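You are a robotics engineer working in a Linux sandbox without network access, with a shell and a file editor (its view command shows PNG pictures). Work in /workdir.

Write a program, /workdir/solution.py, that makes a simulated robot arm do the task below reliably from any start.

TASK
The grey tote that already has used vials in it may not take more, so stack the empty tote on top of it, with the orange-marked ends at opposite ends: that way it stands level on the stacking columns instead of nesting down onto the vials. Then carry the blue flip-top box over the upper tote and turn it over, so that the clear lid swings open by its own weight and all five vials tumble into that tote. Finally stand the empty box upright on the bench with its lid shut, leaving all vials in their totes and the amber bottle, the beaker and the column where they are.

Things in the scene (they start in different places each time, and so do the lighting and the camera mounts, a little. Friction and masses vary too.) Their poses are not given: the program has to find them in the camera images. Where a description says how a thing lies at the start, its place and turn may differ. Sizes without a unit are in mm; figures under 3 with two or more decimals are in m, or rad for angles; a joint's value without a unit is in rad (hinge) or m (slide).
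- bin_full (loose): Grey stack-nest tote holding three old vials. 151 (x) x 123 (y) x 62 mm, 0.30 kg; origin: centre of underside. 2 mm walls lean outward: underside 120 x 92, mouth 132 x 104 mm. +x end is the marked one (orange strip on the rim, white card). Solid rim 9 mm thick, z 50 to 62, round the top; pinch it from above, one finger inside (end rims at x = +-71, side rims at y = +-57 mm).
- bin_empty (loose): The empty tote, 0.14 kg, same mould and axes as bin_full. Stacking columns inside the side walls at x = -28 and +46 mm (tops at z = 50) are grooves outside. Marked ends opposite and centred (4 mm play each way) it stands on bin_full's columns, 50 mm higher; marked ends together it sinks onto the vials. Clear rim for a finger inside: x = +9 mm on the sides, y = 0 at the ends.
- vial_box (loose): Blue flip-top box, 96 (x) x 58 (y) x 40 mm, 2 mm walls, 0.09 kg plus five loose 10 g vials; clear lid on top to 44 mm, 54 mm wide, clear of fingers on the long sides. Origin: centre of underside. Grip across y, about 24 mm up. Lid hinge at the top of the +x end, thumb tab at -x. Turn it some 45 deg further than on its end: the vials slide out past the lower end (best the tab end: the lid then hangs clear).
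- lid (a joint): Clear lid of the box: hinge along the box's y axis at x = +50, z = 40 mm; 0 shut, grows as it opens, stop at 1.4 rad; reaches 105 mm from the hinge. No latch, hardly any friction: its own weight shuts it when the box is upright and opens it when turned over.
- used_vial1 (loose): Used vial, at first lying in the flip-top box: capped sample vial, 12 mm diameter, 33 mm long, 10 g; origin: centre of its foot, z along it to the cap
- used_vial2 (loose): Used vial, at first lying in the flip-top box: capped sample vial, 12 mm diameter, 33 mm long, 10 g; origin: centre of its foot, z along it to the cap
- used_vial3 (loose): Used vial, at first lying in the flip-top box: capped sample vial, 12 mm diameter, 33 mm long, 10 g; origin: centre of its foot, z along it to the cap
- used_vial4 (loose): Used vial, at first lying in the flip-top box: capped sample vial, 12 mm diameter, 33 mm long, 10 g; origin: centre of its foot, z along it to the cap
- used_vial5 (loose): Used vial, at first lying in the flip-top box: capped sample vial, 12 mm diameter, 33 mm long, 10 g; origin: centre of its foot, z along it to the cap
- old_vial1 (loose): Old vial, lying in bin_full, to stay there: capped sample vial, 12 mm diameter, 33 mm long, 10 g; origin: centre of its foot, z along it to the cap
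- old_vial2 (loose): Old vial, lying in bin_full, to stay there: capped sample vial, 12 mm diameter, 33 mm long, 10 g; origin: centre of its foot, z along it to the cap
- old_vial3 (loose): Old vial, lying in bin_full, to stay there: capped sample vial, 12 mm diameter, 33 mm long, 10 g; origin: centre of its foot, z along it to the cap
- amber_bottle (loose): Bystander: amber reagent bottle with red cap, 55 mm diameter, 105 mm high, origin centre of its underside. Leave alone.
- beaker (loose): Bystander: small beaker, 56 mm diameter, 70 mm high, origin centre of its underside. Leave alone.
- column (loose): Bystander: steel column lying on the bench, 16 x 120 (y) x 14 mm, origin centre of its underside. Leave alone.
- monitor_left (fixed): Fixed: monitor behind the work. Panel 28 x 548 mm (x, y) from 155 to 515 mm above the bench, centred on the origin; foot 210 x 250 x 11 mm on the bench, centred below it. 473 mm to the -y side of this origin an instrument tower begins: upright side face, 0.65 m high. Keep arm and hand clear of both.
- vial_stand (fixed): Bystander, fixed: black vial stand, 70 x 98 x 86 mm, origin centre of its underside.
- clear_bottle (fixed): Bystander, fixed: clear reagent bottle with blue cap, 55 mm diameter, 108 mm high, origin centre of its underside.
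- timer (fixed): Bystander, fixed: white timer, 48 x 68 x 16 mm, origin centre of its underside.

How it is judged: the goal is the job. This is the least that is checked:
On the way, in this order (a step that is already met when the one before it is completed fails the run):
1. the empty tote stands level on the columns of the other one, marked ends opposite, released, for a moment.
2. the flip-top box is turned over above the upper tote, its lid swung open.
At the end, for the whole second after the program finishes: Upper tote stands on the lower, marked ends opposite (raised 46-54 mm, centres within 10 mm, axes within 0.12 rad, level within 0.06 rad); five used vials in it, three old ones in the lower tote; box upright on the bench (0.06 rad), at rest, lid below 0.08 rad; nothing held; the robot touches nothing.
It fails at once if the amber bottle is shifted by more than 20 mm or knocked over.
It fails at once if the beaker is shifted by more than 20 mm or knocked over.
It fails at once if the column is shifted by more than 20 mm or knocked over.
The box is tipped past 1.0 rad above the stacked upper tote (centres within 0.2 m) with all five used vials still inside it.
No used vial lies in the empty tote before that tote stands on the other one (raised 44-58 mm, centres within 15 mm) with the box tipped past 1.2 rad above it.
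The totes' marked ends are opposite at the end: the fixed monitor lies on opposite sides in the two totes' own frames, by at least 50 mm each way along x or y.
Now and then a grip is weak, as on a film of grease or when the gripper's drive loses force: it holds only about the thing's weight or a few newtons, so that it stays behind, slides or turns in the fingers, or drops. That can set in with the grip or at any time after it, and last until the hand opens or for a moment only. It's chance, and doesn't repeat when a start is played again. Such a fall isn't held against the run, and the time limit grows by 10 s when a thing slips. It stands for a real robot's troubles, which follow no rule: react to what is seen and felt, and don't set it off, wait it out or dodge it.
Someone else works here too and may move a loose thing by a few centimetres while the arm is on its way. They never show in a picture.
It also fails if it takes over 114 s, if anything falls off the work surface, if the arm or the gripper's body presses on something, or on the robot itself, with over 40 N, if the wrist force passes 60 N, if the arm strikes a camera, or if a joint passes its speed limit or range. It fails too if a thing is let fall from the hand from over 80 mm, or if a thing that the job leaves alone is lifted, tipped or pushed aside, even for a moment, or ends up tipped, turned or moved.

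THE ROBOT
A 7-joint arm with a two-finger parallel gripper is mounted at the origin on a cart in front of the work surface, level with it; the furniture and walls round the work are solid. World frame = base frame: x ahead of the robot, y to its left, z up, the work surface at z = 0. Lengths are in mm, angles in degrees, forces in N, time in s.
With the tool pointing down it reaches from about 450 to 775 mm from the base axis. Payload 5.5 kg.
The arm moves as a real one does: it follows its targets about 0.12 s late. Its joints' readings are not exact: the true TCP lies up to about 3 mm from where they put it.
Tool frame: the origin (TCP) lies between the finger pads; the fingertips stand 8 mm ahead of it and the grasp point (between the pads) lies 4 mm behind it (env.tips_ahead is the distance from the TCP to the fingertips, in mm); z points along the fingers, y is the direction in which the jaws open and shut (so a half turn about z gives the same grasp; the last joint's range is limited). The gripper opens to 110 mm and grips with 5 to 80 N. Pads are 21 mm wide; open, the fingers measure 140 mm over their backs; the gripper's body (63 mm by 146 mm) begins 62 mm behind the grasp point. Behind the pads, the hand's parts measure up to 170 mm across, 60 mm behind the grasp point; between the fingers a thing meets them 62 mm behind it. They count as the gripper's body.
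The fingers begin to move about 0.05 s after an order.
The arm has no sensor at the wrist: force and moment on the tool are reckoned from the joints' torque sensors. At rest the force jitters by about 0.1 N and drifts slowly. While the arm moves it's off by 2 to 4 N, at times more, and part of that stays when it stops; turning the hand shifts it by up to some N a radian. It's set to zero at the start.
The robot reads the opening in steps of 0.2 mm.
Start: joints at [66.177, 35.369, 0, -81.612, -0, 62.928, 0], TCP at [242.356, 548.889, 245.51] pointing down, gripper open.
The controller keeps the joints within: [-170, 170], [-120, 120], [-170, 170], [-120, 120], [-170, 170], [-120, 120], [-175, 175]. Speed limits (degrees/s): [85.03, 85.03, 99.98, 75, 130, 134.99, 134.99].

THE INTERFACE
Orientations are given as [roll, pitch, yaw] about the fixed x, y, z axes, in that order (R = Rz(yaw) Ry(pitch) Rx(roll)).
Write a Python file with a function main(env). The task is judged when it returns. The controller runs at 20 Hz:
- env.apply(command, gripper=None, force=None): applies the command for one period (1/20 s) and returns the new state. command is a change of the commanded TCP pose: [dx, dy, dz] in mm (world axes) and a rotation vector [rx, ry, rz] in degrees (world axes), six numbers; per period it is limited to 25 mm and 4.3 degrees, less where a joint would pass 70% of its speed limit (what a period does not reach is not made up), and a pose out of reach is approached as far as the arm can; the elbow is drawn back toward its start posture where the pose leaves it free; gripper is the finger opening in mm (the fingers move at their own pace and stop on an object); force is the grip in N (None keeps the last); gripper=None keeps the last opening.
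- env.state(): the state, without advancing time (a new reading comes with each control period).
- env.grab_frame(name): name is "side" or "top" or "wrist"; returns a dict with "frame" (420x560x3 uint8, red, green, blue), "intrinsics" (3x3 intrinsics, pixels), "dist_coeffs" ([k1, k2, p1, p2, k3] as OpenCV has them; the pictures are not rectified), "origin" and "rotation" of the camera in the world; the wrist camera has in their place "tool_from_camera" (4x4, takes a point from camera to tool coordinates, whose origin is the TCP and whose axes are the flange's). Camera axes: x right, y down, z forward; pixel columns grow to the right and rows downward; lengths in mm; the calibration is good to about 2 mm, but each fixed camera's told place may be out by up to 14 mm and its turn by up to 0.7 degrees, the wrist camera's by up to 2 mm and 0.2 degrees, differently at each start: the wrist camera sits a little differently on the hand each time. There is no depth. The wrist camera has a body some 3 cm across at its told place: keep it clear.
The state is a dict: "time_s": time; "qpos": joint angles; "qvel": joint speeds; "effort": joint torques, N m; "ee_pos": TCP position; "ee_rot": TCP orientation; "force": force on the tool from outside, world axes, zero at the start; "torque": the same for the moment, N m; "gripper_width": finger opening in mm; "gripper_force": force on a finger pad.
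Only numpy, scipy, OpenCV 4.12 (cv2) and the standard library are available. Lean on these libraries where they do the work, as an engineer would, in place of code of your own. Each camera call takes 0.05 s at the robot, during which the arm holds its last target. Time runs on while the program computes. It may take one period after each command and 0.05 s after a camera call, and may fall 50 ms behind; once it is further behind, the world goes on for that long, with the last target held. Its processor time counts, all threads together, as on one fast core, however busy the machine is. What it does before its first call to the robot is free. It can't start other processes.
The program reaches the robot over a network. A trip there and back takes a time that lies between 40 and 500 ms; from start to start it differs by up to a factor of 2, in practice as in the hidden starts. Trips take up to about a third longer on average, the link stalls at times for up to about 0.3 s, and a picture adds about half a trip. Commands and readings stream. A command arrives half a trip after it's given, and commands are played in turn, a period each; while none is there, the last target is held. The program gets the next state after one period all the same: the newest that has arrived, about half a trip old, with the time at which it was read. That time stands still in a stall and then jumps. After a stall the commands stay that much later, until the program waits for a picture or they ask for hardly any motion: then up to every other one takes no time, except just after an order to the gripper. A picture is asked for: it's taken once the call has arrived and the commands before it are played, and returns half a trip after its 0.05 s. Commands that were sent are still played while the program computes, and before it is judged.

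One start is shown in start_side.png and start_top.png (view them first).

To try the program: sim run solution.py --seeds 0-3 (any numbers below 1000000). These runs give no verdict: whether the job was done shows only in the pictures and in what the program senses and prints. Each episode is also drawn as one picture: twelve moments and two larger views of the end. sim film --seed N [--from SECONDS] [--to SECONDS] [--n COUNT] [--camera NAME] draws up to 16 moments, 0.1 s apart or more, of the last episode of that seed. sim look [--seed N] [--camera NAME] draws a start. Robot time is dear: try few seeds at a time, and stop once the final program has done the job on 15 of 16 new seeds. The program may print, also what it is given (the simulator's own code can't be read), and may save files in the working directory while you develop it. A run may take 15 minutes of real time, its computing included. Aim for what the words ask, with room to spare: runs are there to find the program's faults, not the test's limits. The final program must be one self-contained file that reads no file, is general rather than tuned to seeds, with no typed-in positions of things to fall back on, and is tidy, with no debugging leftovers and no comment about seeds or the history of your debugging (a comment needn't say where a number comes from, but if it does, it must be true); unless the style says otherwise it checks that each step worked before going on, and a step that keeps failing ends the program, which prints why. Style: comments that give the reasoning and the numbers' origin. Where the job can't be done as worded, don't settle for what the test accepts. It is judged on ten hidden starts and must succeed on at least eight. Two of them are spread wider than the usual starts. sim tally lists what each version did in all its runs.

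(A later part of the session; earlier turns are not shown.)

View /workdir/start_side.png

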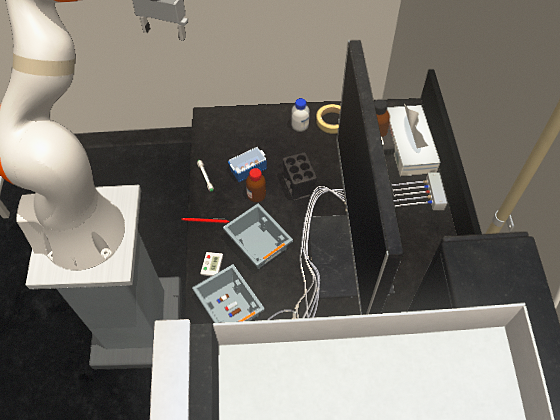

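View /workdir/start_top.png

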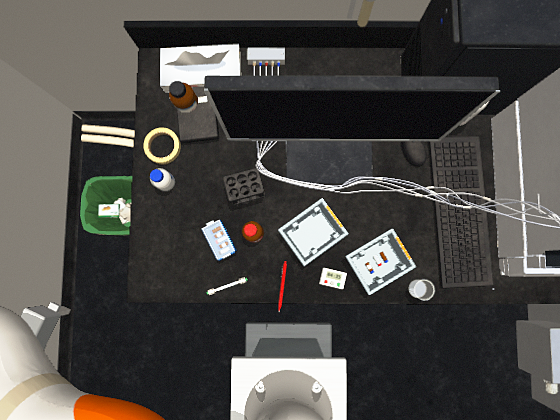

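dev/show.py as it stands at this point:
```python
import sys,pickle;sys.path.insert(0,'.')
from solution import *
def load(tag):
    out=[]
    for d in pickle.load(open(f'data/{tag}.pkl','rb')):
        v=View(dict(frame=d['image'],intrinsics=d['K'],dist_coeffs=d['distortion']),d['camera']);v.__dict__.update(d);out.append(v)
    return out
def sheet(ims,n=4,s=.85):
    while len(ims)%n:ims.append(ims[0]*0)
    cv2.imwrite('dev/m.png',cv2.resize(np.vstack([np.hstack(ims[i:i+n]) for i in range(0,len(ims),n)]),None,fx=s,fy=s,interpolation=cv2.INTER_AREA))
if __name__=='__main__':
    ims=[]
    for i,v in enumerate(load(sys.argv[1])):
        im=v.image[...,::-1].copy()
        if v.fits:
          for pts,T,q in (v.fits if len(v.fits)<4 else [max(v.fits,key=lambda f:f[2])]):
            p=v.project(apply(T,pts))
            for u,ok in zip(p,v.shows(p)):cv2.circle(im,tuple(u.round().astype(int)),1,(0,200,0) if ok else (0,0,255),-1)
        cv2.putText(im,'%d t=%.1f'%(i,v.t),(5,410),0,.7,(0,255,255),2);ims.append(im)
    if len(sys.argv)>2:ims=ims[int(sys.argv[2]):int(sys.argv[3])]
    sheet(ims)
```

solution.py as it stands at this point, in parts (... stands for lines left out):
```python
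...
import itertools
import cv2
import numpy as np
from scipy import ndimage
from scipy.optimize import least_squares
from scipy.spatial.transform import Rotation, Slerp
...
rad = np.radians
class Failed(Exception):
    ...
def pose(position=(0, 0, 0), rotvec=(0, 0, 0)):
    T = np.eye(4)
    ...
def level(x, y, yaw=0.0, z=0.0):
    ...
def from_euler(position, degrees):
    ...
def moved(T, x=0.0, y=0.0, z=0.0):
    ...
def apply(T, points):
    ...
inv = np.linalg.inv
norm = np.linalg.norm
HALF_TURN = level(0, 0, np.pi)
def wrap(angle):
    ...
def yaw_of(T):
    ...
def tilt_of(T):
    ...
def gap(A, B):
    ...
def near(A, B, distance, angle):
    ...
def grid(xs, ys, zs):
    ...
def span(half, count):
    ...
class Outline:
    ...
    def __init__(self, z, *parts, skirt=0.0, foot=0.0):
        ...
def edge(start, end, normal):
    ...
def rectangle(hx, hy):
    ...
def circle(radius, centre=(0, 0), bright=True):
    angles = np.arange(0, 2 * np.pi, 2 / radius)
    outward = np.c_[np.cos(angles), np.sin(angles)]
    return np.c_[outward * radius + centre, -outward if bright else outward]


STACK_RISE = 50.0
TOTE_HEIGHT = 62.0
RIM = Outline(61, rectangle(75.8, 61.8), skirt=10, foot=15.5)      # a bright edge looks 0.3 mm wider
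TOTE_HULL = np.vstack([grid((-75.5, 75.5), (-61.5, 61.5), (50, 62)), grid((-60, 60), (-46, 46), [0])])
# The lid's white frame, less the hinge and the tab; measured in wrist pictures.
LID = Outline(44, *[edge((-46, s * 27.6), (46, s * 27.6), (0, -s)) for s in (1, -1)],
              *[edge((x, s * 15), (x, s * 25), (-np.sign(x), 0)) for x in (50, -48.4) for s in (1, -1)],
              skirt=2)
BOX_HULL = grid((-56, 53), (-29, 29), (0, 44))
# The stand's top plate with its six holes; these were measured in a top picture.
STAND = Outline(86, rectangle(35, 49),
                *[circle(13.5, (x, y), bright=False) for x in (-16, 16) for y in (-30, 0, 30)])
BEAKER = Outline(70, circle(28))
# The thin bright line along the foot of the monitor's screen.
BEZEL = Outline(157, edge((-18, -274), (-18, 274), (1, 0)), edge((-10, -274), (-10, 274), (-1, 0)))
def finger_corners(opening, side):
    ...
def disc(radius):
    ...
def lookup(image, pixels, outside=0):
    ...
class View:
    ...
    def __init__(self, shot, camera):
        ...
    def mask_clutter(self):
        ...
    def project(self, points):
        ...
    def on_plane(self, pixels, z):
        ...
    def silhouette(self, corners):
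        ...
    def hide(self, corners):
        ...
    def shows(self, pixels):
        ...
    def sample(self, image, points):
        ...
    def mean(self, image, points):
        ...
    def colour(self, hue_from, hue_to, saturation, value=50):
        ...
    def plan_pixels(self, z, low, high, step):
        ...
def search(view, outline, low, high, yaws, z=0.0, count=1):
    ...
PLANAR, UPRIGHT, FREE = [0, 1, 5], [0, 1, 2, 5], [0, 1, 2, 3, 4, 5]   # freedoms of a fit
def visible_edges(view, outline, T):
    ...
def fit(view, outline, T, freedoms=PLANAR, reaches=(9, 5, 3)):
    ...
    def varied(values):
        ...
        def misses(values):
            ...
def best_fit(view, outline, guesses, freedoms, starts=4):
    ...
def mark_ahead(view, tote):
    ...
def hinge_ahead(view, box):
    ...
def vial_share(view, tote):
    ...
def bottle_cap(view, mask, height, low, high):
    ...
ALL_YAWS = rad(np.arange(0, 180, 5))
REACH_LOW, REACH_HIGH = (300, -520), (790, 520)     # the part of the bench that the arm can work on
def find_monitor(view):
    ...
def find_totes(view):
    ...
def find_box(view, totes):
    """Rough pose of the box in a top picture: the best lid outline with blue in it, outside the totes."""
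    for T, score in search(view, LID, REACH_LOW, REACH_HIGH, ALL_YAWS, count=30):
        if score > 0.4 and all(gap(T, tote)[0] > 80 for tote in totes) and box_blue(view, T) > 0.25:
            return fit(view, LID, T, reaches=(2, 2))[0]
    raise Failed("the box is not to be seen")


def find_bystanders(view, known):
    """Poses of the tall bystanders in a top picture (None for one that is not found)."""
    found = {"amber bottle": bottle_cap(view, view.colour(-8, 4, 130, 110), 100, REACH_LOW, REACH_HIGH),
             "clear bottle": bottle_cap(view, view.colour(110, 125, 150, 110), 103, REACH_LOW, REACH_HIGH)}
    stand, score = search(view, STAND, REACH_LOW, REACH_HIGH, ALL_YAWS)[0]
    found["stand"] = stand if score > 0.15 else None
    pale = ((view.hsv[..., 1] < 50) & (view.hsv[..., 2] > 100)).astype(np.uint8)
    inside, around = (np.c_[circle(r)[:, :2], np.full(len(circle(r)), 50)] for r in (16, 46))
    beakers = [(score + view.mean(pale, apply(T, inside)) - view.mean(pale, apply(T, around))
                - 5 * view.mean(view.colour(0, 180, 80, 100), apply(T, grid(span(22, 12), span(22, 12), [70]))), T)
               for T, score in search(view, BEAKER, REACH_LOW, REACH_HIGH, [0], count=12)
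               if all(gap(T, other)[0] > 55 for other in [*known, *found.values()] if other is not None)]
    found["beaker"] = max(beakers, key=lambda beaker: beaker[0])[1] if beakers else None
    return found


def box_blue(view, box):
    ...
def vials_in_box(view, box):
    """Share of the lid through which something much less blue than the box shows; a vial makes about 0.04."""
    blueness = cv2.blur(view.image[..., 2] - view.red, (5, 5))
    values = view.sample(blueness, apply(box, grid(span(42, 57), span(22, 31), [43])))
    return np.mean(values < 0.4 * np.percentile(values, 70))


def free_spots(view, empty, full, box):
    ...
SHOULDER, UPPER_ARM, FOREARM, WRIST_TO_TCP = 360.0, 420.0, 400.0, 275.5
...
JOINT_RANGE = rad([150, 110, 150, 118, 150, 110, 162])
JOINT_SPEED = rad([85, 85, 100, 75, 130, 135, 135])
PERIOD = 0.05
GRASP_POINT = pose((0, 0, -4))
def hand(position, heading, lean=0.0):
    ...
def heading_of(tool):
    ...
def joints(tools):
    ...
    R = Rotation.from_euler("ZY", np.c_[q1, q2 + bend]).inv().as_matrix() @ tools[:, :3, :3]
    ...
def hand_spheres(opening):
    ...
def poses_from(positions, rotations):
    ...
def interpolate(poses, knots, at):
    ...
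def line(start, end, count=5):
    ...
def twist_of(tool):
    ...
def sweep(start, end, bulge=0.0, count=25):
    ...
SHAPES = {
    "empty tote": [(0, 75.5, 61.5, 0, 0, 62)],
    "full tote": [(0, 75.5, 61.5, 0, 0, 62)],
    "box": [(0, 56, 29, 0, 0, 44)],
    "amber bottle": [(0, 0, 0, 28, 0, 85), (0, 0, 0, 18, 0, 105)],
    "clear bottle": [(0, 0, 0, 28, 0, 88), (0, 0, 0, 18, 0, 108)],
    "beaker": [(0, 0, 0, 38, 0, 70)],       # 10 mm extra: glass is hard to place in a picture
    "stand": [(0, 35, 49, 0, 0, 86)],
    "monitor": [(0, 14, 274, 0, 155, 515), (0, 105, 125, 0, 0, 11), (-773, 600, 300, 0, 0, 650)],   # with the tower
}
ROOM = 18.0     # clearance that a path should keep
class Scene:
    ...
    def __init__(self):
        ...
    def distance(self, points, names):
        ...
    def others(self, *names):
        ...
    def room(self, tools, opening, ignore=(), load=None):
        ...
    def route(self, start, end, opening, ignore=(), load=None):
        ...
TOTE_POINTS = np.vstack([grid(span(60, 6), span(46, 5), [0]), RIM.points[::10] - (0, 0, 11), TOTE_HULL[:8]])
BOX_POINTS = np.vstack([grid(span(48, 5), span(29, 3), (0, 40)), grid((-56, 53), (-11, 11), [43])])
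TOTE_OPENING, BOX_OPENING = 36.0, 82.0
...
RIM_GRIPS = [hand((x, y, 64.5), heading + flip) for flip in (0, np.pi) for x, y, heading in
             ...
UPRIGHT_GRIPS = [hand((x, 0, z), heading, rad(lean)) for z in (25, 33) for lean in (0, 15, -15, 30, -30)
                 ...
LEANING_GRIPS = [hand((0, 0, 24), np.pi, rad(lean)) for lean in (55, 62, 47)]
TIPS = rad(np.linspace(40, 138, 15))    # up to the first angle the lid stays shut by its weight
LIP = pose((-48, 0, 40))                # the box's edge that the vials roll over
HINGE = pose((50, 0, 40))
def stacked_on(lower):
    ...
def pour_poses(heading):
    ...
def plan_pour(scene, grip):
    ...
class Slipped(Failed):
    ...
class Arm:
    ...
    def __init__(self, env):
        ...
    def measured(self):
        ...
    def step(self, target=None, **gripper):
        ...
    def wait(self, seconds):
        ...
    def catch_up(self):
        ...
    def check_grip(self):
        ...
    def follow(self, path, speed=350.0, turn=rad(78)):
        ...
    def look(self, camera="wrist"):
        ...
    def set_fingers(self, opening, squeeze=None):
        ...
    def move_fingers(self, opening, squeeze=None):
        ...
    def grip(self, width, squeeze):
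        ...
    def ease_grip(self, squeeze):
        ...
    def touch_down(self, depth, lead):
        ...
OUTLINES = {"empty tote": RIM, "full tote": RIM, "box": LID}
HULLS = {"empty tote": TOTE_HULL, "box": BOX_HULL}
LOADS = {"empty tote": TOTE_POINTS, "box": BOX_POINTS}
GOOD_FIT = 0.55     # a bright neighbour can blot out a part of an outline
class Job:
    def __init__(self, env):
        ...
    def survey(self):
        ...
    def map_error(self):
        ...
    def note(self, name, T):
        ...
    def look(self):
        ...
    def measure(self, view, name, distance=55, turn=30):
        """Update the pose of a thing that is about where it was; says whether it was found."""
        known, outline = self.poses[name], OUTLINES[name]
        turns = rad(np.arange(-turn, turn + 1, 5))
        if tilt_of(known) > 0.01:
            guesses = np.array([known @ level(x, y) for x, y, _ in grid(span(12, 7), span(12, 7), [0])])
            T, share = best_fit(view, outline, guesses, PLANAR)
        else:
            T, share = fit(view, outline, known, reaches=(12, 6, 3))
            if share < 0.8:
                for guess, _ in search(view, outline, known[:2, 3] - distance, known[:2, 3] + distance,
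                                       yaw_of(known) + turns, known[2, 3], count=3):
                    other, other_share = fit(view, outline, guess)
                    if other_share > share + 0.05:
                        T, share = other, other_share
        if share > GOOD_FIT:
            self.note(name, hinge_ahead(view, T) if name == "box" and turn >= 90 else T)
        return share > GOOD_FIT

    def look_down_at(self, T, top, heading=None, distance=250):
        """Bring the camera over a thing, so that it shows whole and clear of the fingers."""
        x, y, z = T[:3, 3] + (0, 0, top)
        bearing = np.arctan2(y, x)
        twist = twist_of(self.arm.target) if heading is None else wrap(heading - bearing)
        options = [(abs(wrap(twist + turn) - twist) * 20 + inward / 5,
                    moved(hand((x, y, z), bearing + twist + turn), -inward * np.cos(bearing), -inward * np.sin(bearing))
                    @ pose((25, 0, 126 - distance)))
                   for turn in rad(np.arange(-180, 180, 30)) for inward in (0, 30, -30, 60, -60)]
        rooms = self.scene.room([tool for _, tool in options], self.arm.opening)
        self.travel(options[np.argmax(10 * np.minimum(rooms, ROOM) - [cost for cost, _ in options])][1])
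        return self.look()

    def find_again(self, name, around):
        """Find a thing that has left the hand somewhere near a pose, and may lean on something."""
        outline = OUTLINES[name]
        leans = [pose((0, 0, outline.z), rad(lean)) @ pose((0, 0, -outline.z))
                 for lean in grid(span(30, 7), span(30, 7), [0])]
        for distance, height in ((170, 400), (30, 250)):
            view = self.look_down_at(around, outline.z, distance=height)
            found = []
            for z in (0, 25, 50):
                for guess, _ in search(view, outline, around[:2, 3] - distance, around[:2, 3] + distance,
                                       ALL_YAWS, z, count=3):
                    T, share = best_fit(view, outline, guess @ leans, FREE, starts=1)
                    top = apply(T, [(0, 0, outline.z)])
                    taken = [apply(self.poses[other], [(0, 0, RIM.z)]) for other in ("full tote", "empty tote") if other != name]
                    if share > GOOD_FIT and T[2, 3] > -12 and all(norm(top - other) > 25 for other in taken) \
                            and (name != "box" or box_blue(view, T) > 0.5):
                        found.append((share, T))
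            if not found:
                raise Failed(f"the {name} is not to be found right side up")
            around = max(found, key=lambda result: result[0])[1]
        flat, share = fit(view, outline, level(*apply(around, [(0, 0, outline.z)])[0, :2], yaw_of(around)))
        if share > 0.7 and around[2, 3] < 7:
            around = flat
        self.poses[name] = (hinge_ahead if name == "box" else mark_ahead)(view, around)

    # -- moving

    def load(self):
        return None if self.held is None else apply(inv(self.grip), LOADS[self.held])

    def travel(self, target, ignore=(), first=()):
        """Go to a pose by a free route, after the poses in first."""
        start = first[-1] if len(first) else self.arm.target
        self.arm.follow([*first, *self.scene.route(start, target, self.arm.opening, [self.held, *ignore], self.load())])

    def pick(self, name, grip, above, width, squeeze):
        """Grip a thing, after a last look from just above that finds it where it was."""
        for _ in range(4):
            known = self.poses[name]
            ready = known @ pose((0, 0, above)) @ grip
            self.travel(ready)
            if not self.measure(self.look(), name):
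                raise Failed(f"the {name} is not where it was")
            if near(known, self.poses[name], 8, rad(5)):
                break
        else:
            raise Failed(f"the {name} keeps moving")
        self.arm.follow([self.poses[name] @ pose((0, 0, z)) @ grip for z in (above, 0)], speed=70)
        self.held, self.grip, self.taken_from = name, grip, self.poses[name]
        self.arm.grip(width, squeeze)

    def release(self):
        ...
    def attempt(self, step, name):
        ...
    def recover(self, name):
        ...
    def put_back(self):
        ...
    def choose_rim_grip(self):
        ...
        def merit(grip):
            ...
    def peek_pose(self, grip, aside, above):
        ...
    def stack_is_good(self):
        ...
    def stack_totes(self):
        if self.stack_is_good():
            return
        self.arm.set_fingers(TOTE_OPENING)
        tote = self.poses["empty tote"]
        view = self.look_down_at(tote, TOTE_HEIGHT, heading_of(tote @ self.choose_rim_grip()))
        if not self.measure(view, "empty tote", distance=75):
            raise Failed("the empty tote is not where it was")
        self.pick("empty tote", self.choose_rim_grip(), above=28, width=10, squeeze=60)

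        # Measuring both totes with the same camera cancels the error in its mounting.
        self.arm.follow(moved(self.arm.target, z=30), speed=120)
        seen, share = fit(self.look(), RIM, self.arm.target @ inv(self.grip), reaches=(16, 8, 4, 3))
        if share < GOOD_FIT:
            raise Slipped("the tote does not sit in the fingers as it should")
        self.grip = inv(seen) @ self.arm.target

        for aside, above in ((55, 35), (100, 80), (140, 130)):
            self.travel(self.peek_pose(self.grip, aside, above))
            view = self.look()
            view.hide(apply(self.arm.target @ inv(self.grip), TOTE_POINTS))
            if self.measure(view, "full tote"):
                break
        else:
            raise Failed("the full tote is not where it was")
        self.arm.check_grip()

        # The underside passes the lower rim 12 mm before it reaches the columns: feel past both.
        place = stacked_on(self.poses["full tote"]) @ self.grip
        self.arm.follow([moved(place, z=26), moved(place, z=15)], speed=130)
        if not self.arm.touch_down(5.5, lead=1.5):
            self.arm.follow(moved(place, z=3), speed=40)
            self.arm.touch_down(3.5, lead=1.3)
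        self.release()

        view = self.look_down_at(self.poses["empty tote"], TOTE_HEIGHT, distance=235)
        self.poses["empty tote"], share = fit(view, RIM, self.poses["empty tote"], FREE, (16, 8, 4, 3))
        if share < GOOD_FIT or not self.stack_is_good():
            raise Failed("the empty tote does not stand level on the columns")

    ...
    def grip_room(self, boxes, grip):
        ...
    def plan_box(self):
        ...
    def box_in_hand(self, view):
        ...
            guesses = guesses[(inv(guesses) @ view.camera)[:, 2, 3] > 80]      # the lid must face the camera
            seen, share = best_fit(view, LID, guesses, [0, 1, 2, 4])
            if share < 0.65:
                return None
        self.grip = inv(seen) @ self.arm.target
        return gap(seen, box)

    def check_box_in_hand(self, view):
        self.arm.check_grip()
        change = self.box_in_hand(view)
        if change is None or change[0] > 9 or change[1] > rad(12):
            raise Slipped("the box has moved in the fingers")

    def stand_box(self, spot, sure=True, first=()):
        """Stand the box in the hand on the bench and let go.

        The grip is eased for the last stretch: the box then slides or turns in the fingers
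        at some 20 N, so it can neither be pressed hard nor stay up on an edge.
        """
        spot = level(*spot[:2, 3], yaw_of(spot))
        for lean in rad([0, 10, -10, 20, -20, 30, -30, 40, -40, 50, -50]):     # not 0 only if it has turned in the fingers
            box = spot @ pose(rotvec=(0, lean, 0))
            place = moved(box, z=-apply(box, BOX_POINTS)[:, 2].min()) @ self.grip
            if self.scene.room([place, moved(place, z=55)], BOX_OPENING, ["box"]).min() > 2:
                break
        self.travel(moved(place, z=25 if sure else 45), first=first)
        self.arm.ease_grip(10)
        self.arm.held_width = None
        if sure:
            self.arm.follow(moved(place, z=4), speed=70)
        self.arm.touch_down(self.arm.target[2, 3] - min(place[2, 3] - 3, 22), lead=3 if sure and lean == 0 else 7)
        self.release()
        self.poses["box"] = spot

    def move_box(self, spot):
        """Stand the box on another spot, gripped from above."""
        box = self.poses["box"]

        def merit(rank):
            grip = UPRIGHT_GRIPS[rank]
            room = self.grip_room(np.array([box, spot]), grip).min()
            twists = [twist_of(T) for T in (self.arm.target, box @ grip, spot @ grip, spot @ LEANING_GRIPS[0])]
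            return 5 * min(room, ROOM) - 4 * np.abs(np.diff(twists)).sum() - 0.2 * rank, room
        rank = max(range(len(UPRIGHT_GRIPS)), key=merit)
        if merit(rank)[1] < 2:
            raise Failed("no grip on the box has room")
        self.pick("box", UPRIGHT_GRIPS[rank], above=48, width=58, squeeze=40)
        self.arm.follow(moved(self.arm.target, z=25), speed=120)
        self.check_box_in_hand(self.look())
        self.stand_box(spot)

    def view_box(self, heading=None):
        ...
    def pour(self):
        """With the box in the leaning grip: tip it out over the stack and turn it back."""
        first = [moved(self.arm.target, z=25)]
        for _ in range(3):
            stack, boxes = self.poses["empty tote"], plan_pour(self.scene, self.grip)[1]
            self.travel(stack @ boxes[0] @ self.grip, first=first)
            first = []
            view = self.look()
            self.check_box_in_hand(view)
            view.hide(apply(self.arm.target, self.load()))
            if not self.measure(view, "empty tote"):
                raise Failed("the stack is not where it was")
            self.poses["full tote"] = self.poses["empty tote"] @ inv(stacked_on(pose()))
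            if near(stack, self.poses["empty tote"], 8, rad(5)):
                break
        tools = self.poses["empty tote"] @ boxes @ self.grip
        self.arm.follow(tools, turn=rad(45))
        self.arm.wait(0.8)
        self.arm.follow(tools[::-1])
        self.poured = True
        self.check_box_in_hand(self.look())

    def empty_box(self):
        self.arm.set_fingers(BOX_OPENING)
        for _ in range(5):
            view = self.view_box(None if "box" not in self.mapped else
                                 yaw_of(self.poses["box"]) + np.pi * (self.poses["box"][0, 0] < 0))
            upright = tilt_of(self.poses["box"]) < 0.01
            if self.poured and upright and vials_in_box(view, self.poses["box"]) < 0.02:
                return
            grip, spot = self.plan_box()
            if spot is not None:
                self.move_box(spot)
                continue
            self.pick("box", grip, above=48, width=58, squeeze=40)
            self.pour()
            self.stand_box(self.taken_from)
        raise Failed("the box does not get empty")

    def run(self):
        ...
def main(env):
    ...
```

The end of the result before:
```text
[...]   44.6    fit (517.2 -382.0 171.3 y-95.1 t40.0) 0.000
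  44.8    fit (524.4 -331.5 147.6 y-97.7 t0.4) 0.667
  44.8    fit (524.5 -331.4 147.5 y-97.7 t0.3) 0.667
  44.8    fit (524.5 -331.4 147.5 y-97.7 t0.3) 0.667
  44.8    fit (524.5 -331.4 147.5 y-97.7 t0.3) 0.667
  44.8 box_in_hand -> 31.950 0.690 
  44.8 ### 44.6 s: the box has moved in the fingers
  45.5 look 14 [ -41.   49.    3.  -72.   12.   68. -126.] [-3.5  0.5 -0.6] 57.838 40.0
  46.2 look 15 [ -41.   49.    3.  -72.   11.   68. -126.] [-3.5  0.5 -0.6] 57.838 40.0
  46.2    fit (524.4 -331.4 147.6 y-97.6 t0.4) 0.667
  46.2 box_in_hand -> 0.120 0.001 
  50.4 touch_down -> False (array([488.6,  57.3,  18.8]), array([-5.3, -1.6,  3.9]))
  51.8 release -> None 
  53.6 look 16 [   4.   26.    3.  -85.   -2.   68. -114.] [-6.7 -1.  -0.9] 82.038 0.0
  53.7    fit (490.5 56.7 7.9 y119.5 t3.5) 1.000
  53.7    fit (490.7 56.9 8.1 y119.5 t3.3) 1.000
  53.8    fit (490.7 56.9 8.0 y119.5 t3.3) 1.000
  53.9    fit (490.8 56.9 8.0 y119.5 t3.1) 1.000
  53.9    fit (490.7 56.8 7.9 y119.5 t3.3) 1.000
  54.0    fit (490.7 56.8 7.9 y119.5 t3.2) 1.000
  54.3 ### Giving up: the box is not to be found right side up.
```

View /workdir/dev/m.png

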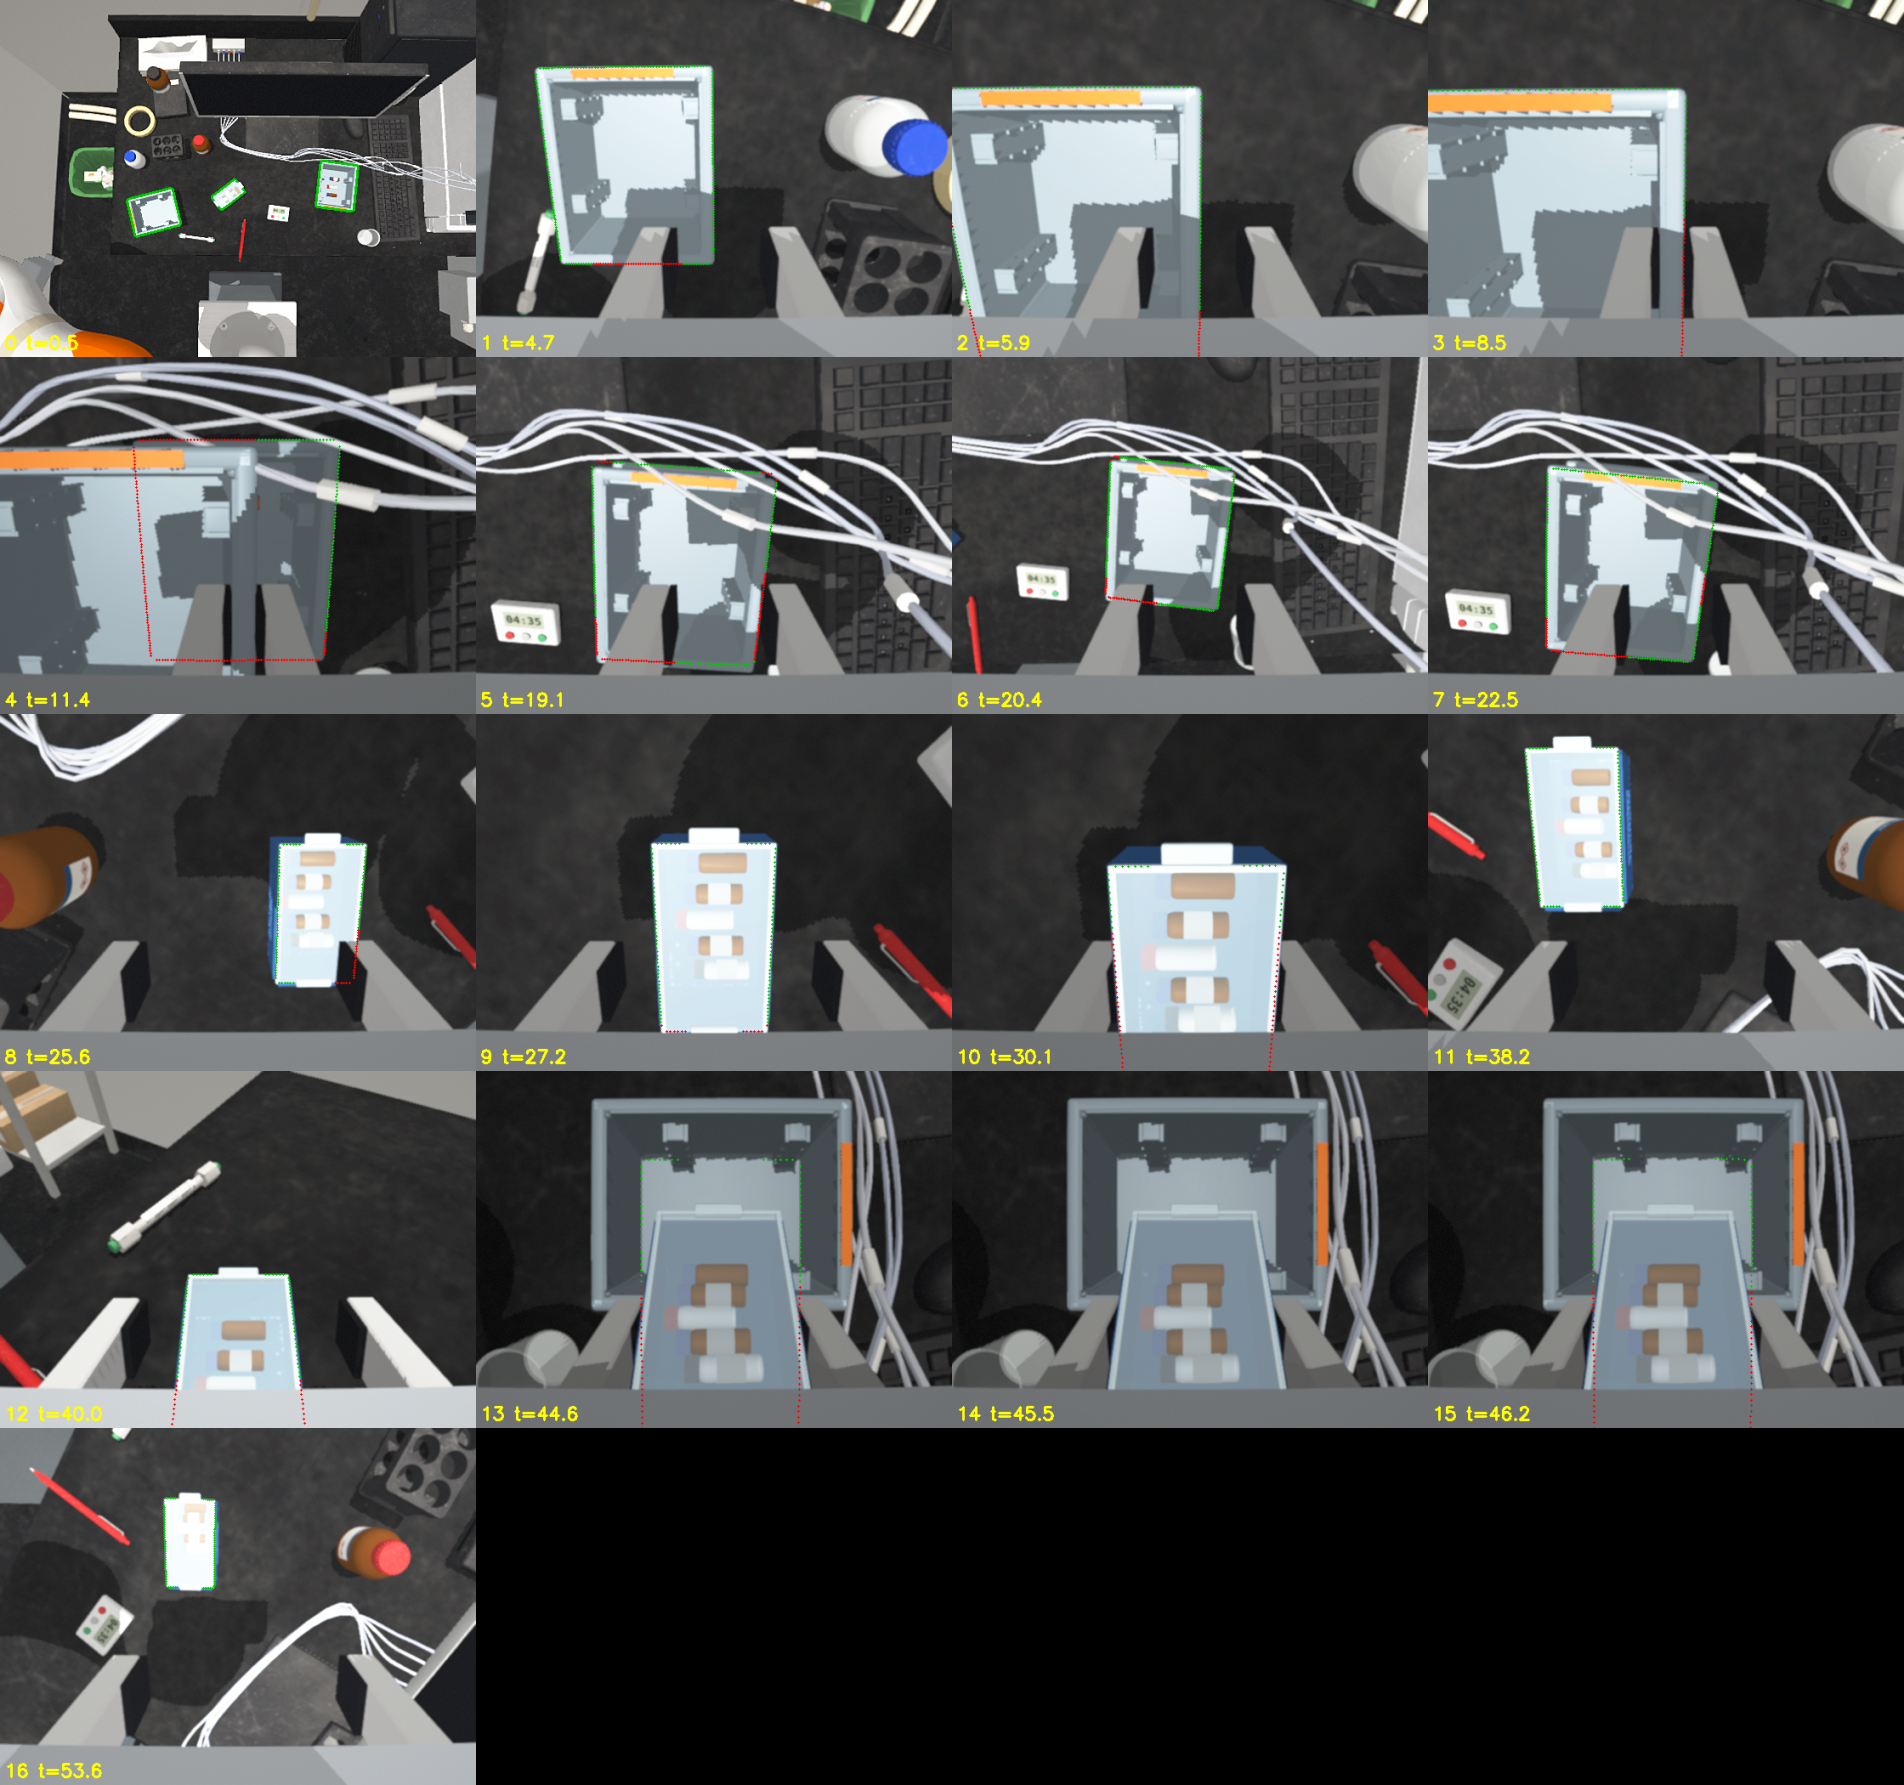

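```bash
cd /workdir; python3 - <<'E'
exec(open('dev/ed.py').read())
R("* 20 + inward / 5","* 20 + abs(inward)")
R('''TOTE_HULL = np''','''# On the stack, the lower rim shows beyond any side that the camera sees from outside.
UPPER_RIM = Outline(61, rectangle(75.8, 61.8), skirt=10, foot=2)
TOTE_HULL = np''')
R('''BOX_HULL = ''','''# The frame's inner edge, which still shows when the background is as bright as the frame.
PANE = Outline(44, *[edge((-43, s * 24.8), (46, s * 24.8), (0, s)) for s in (1, -1)],
               *[edge((-45.6, s * 13), (-45.6, s * 23), (-1, 0)) for s in (1, -1)])
BOX_HULL = ''')
B('''    """Rough pose of the box in a top''','def find_bystanders','''    """Rough pose of the box in a top picture: the best lid outline outside the totes, best of all a blue one."""
    found = [(score + 0.3 * box_blue(view, T), T)
             for T, score in search(view, LID, REACH_LOW, REACH_HIGH, ALL_YAWS, count=30)
             if score > 0.4 and all(gap(T, tote)[0] > 80 for tote in totes)]
    if not found:
        raise Failed("the box is not to be seen")
    return fit(view, LID, max(found, key=lambda box: box[0])[1], reaches=(2, 2))[0]


''')
R('''        known, outline = self.poses[name], OUTLINES[name]
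''','''        known = self.poses[name]
        outline = UPPER_RIM if name == "empty tote" and known[2, 3] > 40 else OUTLINES[name]
''')
R('''                             and (name != "box" or box_blue(view, T) > 0.5)''' if '\\\n' not in s else ''' \\
                            and (name != "box" or box_blue(view, T) > 0.5)''','')
R("fit(view, RIM, self.poses[\"empty tote\"], FREE","fit(view, UPPER_RIM, self.poses[\"empty tote\"], FREE")
R('''    def stand_box(''','''    def check_box_unmoved(self, view):
        """Over the tote the lid is hard to find afresh, but its edges can be confirmed where they were."""
        self.arm.check_grip()
        box = self.arm.target @ inv(self.grip)
        if max(fit(view, outline, box, reaches=(6, 3))[1] for outline in (LID, PANE)) < 0.4:
            raise Slipped("the box has moved in the fingers")

    def stand_box(''')
R('''        self.arm.follow(moved(self.arm.target, z=25), speed=120)
        self.check_box_in_hand(self.look())
        self.stand_box(spot)
''','''        self.stand_box(spot)
''')
R('''        self.pick("box", UPRIGHT_GRIPS[rank], above=48, width=58, squeeze=40)
''','''        self.lift_box(UPRIGHT_GRIPS[rank])
''')
R('''            self.pick("box", grip, above=48, width=58, squeeze=40)
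''','''            self.lift_box(grip)
''')
R('''    def check_box_in_hand(self, view):
        self.arm.check_grip()
        change = self.box_in_hand(view)
''','''    def lift_box(self, grip):
        self.pick("box", grip, above=48, width=58, squeeze=40)
        self.arm.follow(moved(self.arm.target, z=25), speed=120)
        view = self.look()
        self.arm.check_grip()
        change = self.box_in_hand(view)
''')
R('''        first = [moved(self.arm.target, z=25)]
''','')
R(''' @ self.grip, first=first)
            first = []
''',''' @ self.grip)
''')
R("            self.check_box_in_hand(view)","            self.check_box_unmoved(view)")
R("        self.check_box_in_hand(self.look())","        view = self.look()\n        self.check_box_unmoved(view)\n        vials_in_box(view, self.arm.target @ inv(self.grip))")
R("sure=True, first=()","sure=True");R("else 45), first=first)","else 45))")
B("    def travel(","    def pick(",'''    def travel(self, target):
        self.arm.follow(self.scene.route(self.arm.target, target, self.arm.opening, [self.held], self.load()))

''')
R("0.4 * np.percentile(values, 70))","0.4 * np.percentile(values, 70) - 2)")
W()
E
sim run dev/wrap.py --seeds 0; tail -n +14 data/41383.log; python3 dev/show.py 41383 4 20
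```

View /workdir/dev/m.png

```text
seed 0: ran (56.73 s, 2.92 s of it while the program computed)
  peaks (forces smoothed over 0.04 s; joint_speed as a share of its limit): {'wrist_N': 18.96, 'joint_speed': 0.6}
  printed:
    Done.
    tag 41383 ended at 55.3083
seed 0 drawn, picture: /workdir/pics/film_7_0.png
1 run
  11.4    fit (528.8 -289.1 0.0 y172.3 t0.0) 0.682
  11.5    fit (528.8 -289.1 0.0 y172.3 t0.0) 0.682
  11.5    fit (556.2 -292.9 0.0 y172.3 t0.0) 0.000
  11.5    fit (504.1 -285.8 0.0 y172.2 t0.0) 0.333
  14.4 touch_down -> False (array([ 530.5, -344.7,  120.6]), array([ 4.9, -6.3, -1.2]))
  16.6 touch_down -> True (array([ 530.6, -344.8,  110.5]), array([ 3. , -5.2, 11.7]))
  18.0 release -> None 
  19.2 look 5 [-30.  35.  -0. -87.   0.  58. -26.] [ 6.4 -6.4 -1.2] 36.058 0.0
  19.2    fit (529.0 -289.0 50.8 y-7.6 t0.5) 0.890
  21.5 look 6 [  15.   34.   -6. -105.    5.   41.   58.] [  3.3 -10.9   0.6] 82.038 0.0
  21.5    fit (500.5 64.5 0.0 y127.6 t0.0) 1.000
  21.6 plan_pour -> 37.024 . 
  21.6 plan_box -> (-3.3 0.0 21.7 y-0.0 t125.0) (484.5 70.9 0.0 y-60.0 t0.0) 
  23.0 look 7 [  11.   42.   -4. -104.    5.   35.   56.] [  4.1 -11.   -0.6] 82.038 0.0
  23.0    fit (500.1 64.6 0.0 y127.7 t0.0) 1.000
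  24.8 pick box -> None 
  26.1 look 8 [   9.   44.   -2. -104.    2.   32.   58.] [  3.4 -11.4  -1.5] 57.838 40.0
  26.1    fit (498.4 63.8 25.0 y127.9 t0.0) 1.000
  26.1 box_in_hand -> 1.936 0.002 
  31.4 touch_down -> True (array([482.8,  70.3,  20.3]), array([-9.7, -2.9, 19.3]))
  33.0 release -> None 
  34.3 look 9 [  -2.   34.   10. -105.   -8.   42. -108.] [-6.8 -1.2 -1.2] 82.038 0.0
  34.3    fit (484.2 71.7 0.0 y-60.0 t0.0) 1.000
  34.4 plan_pour -> 37.024 . 
  34.4 plan_box -> (-3.3 0.0 21.7 y-0.0 t125.0) None 
  36.2 look 10 [ -27.   66.   24.  -81.   19.   74. -140.] [-5.2 -3.9  7.9] 82.038 0.0
  36.2    fit (483.6 71.3 0.0 y-59.9 t0.0) 1.000
  37.8 pick box -> None 
  39.0 look 11 [ -24.   67.   20.  -80.   22.   74. -144.] [-5.5 -3.2  2.7] 57.838 40.0
  39.0    fit (485.2 72.7 25.0 y-59.7 t0.0) 1.000
  39.0 box_in_hand -> 2.055 0.004 
  39.2 plan_pour -> 37.257 . 
  41.9 look 12 [ -40.   48.    2.  -72.   12.   68. -127.] [-3.1  1.7 -0.2] 57.838 40.0
  41.9    fit (519.5 -359.3 151.6 y-97.6 t40.0) 0.000
  41.9    fit (518.3 -365.2 156.6 y-97.8 t40.0) 1.000
  41.9    fit (532.0 -289.6 50.0 y-7.6 t0.0) 0.912
  47.8 look 13 [ -44.   49.    8.  -72.    8.   67. -124.] [-2.9  0.2 -0.1] 57.838 40.0
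  47.8    fit (522.5 -360.1 151.7 y-97.7 t40.0) 0.000
  47.8    fit (521.2 -365.9 156.7 y-97.9 t40.0) 1.000
  47.8 vials_in_box -> 0.000 
  47.8 pour -> None 
  52.1 touch_down -> True (array([480.4,  72.9,  21.6]), array([-5.3, -7.5, 20.3]))
  53.5 release -> None 
  55.3 look 14 [   6.   34.    0. -105.   -0.   41. -114.] [-6.6 -0.8 -1.8] 82.038 0.0
  55.3    fit (484.6 70.7 0.0 y-60.1 t0.0) 1.000
  55.3 vials_in_box -> 0.000 
  55.3 ### Done.
```

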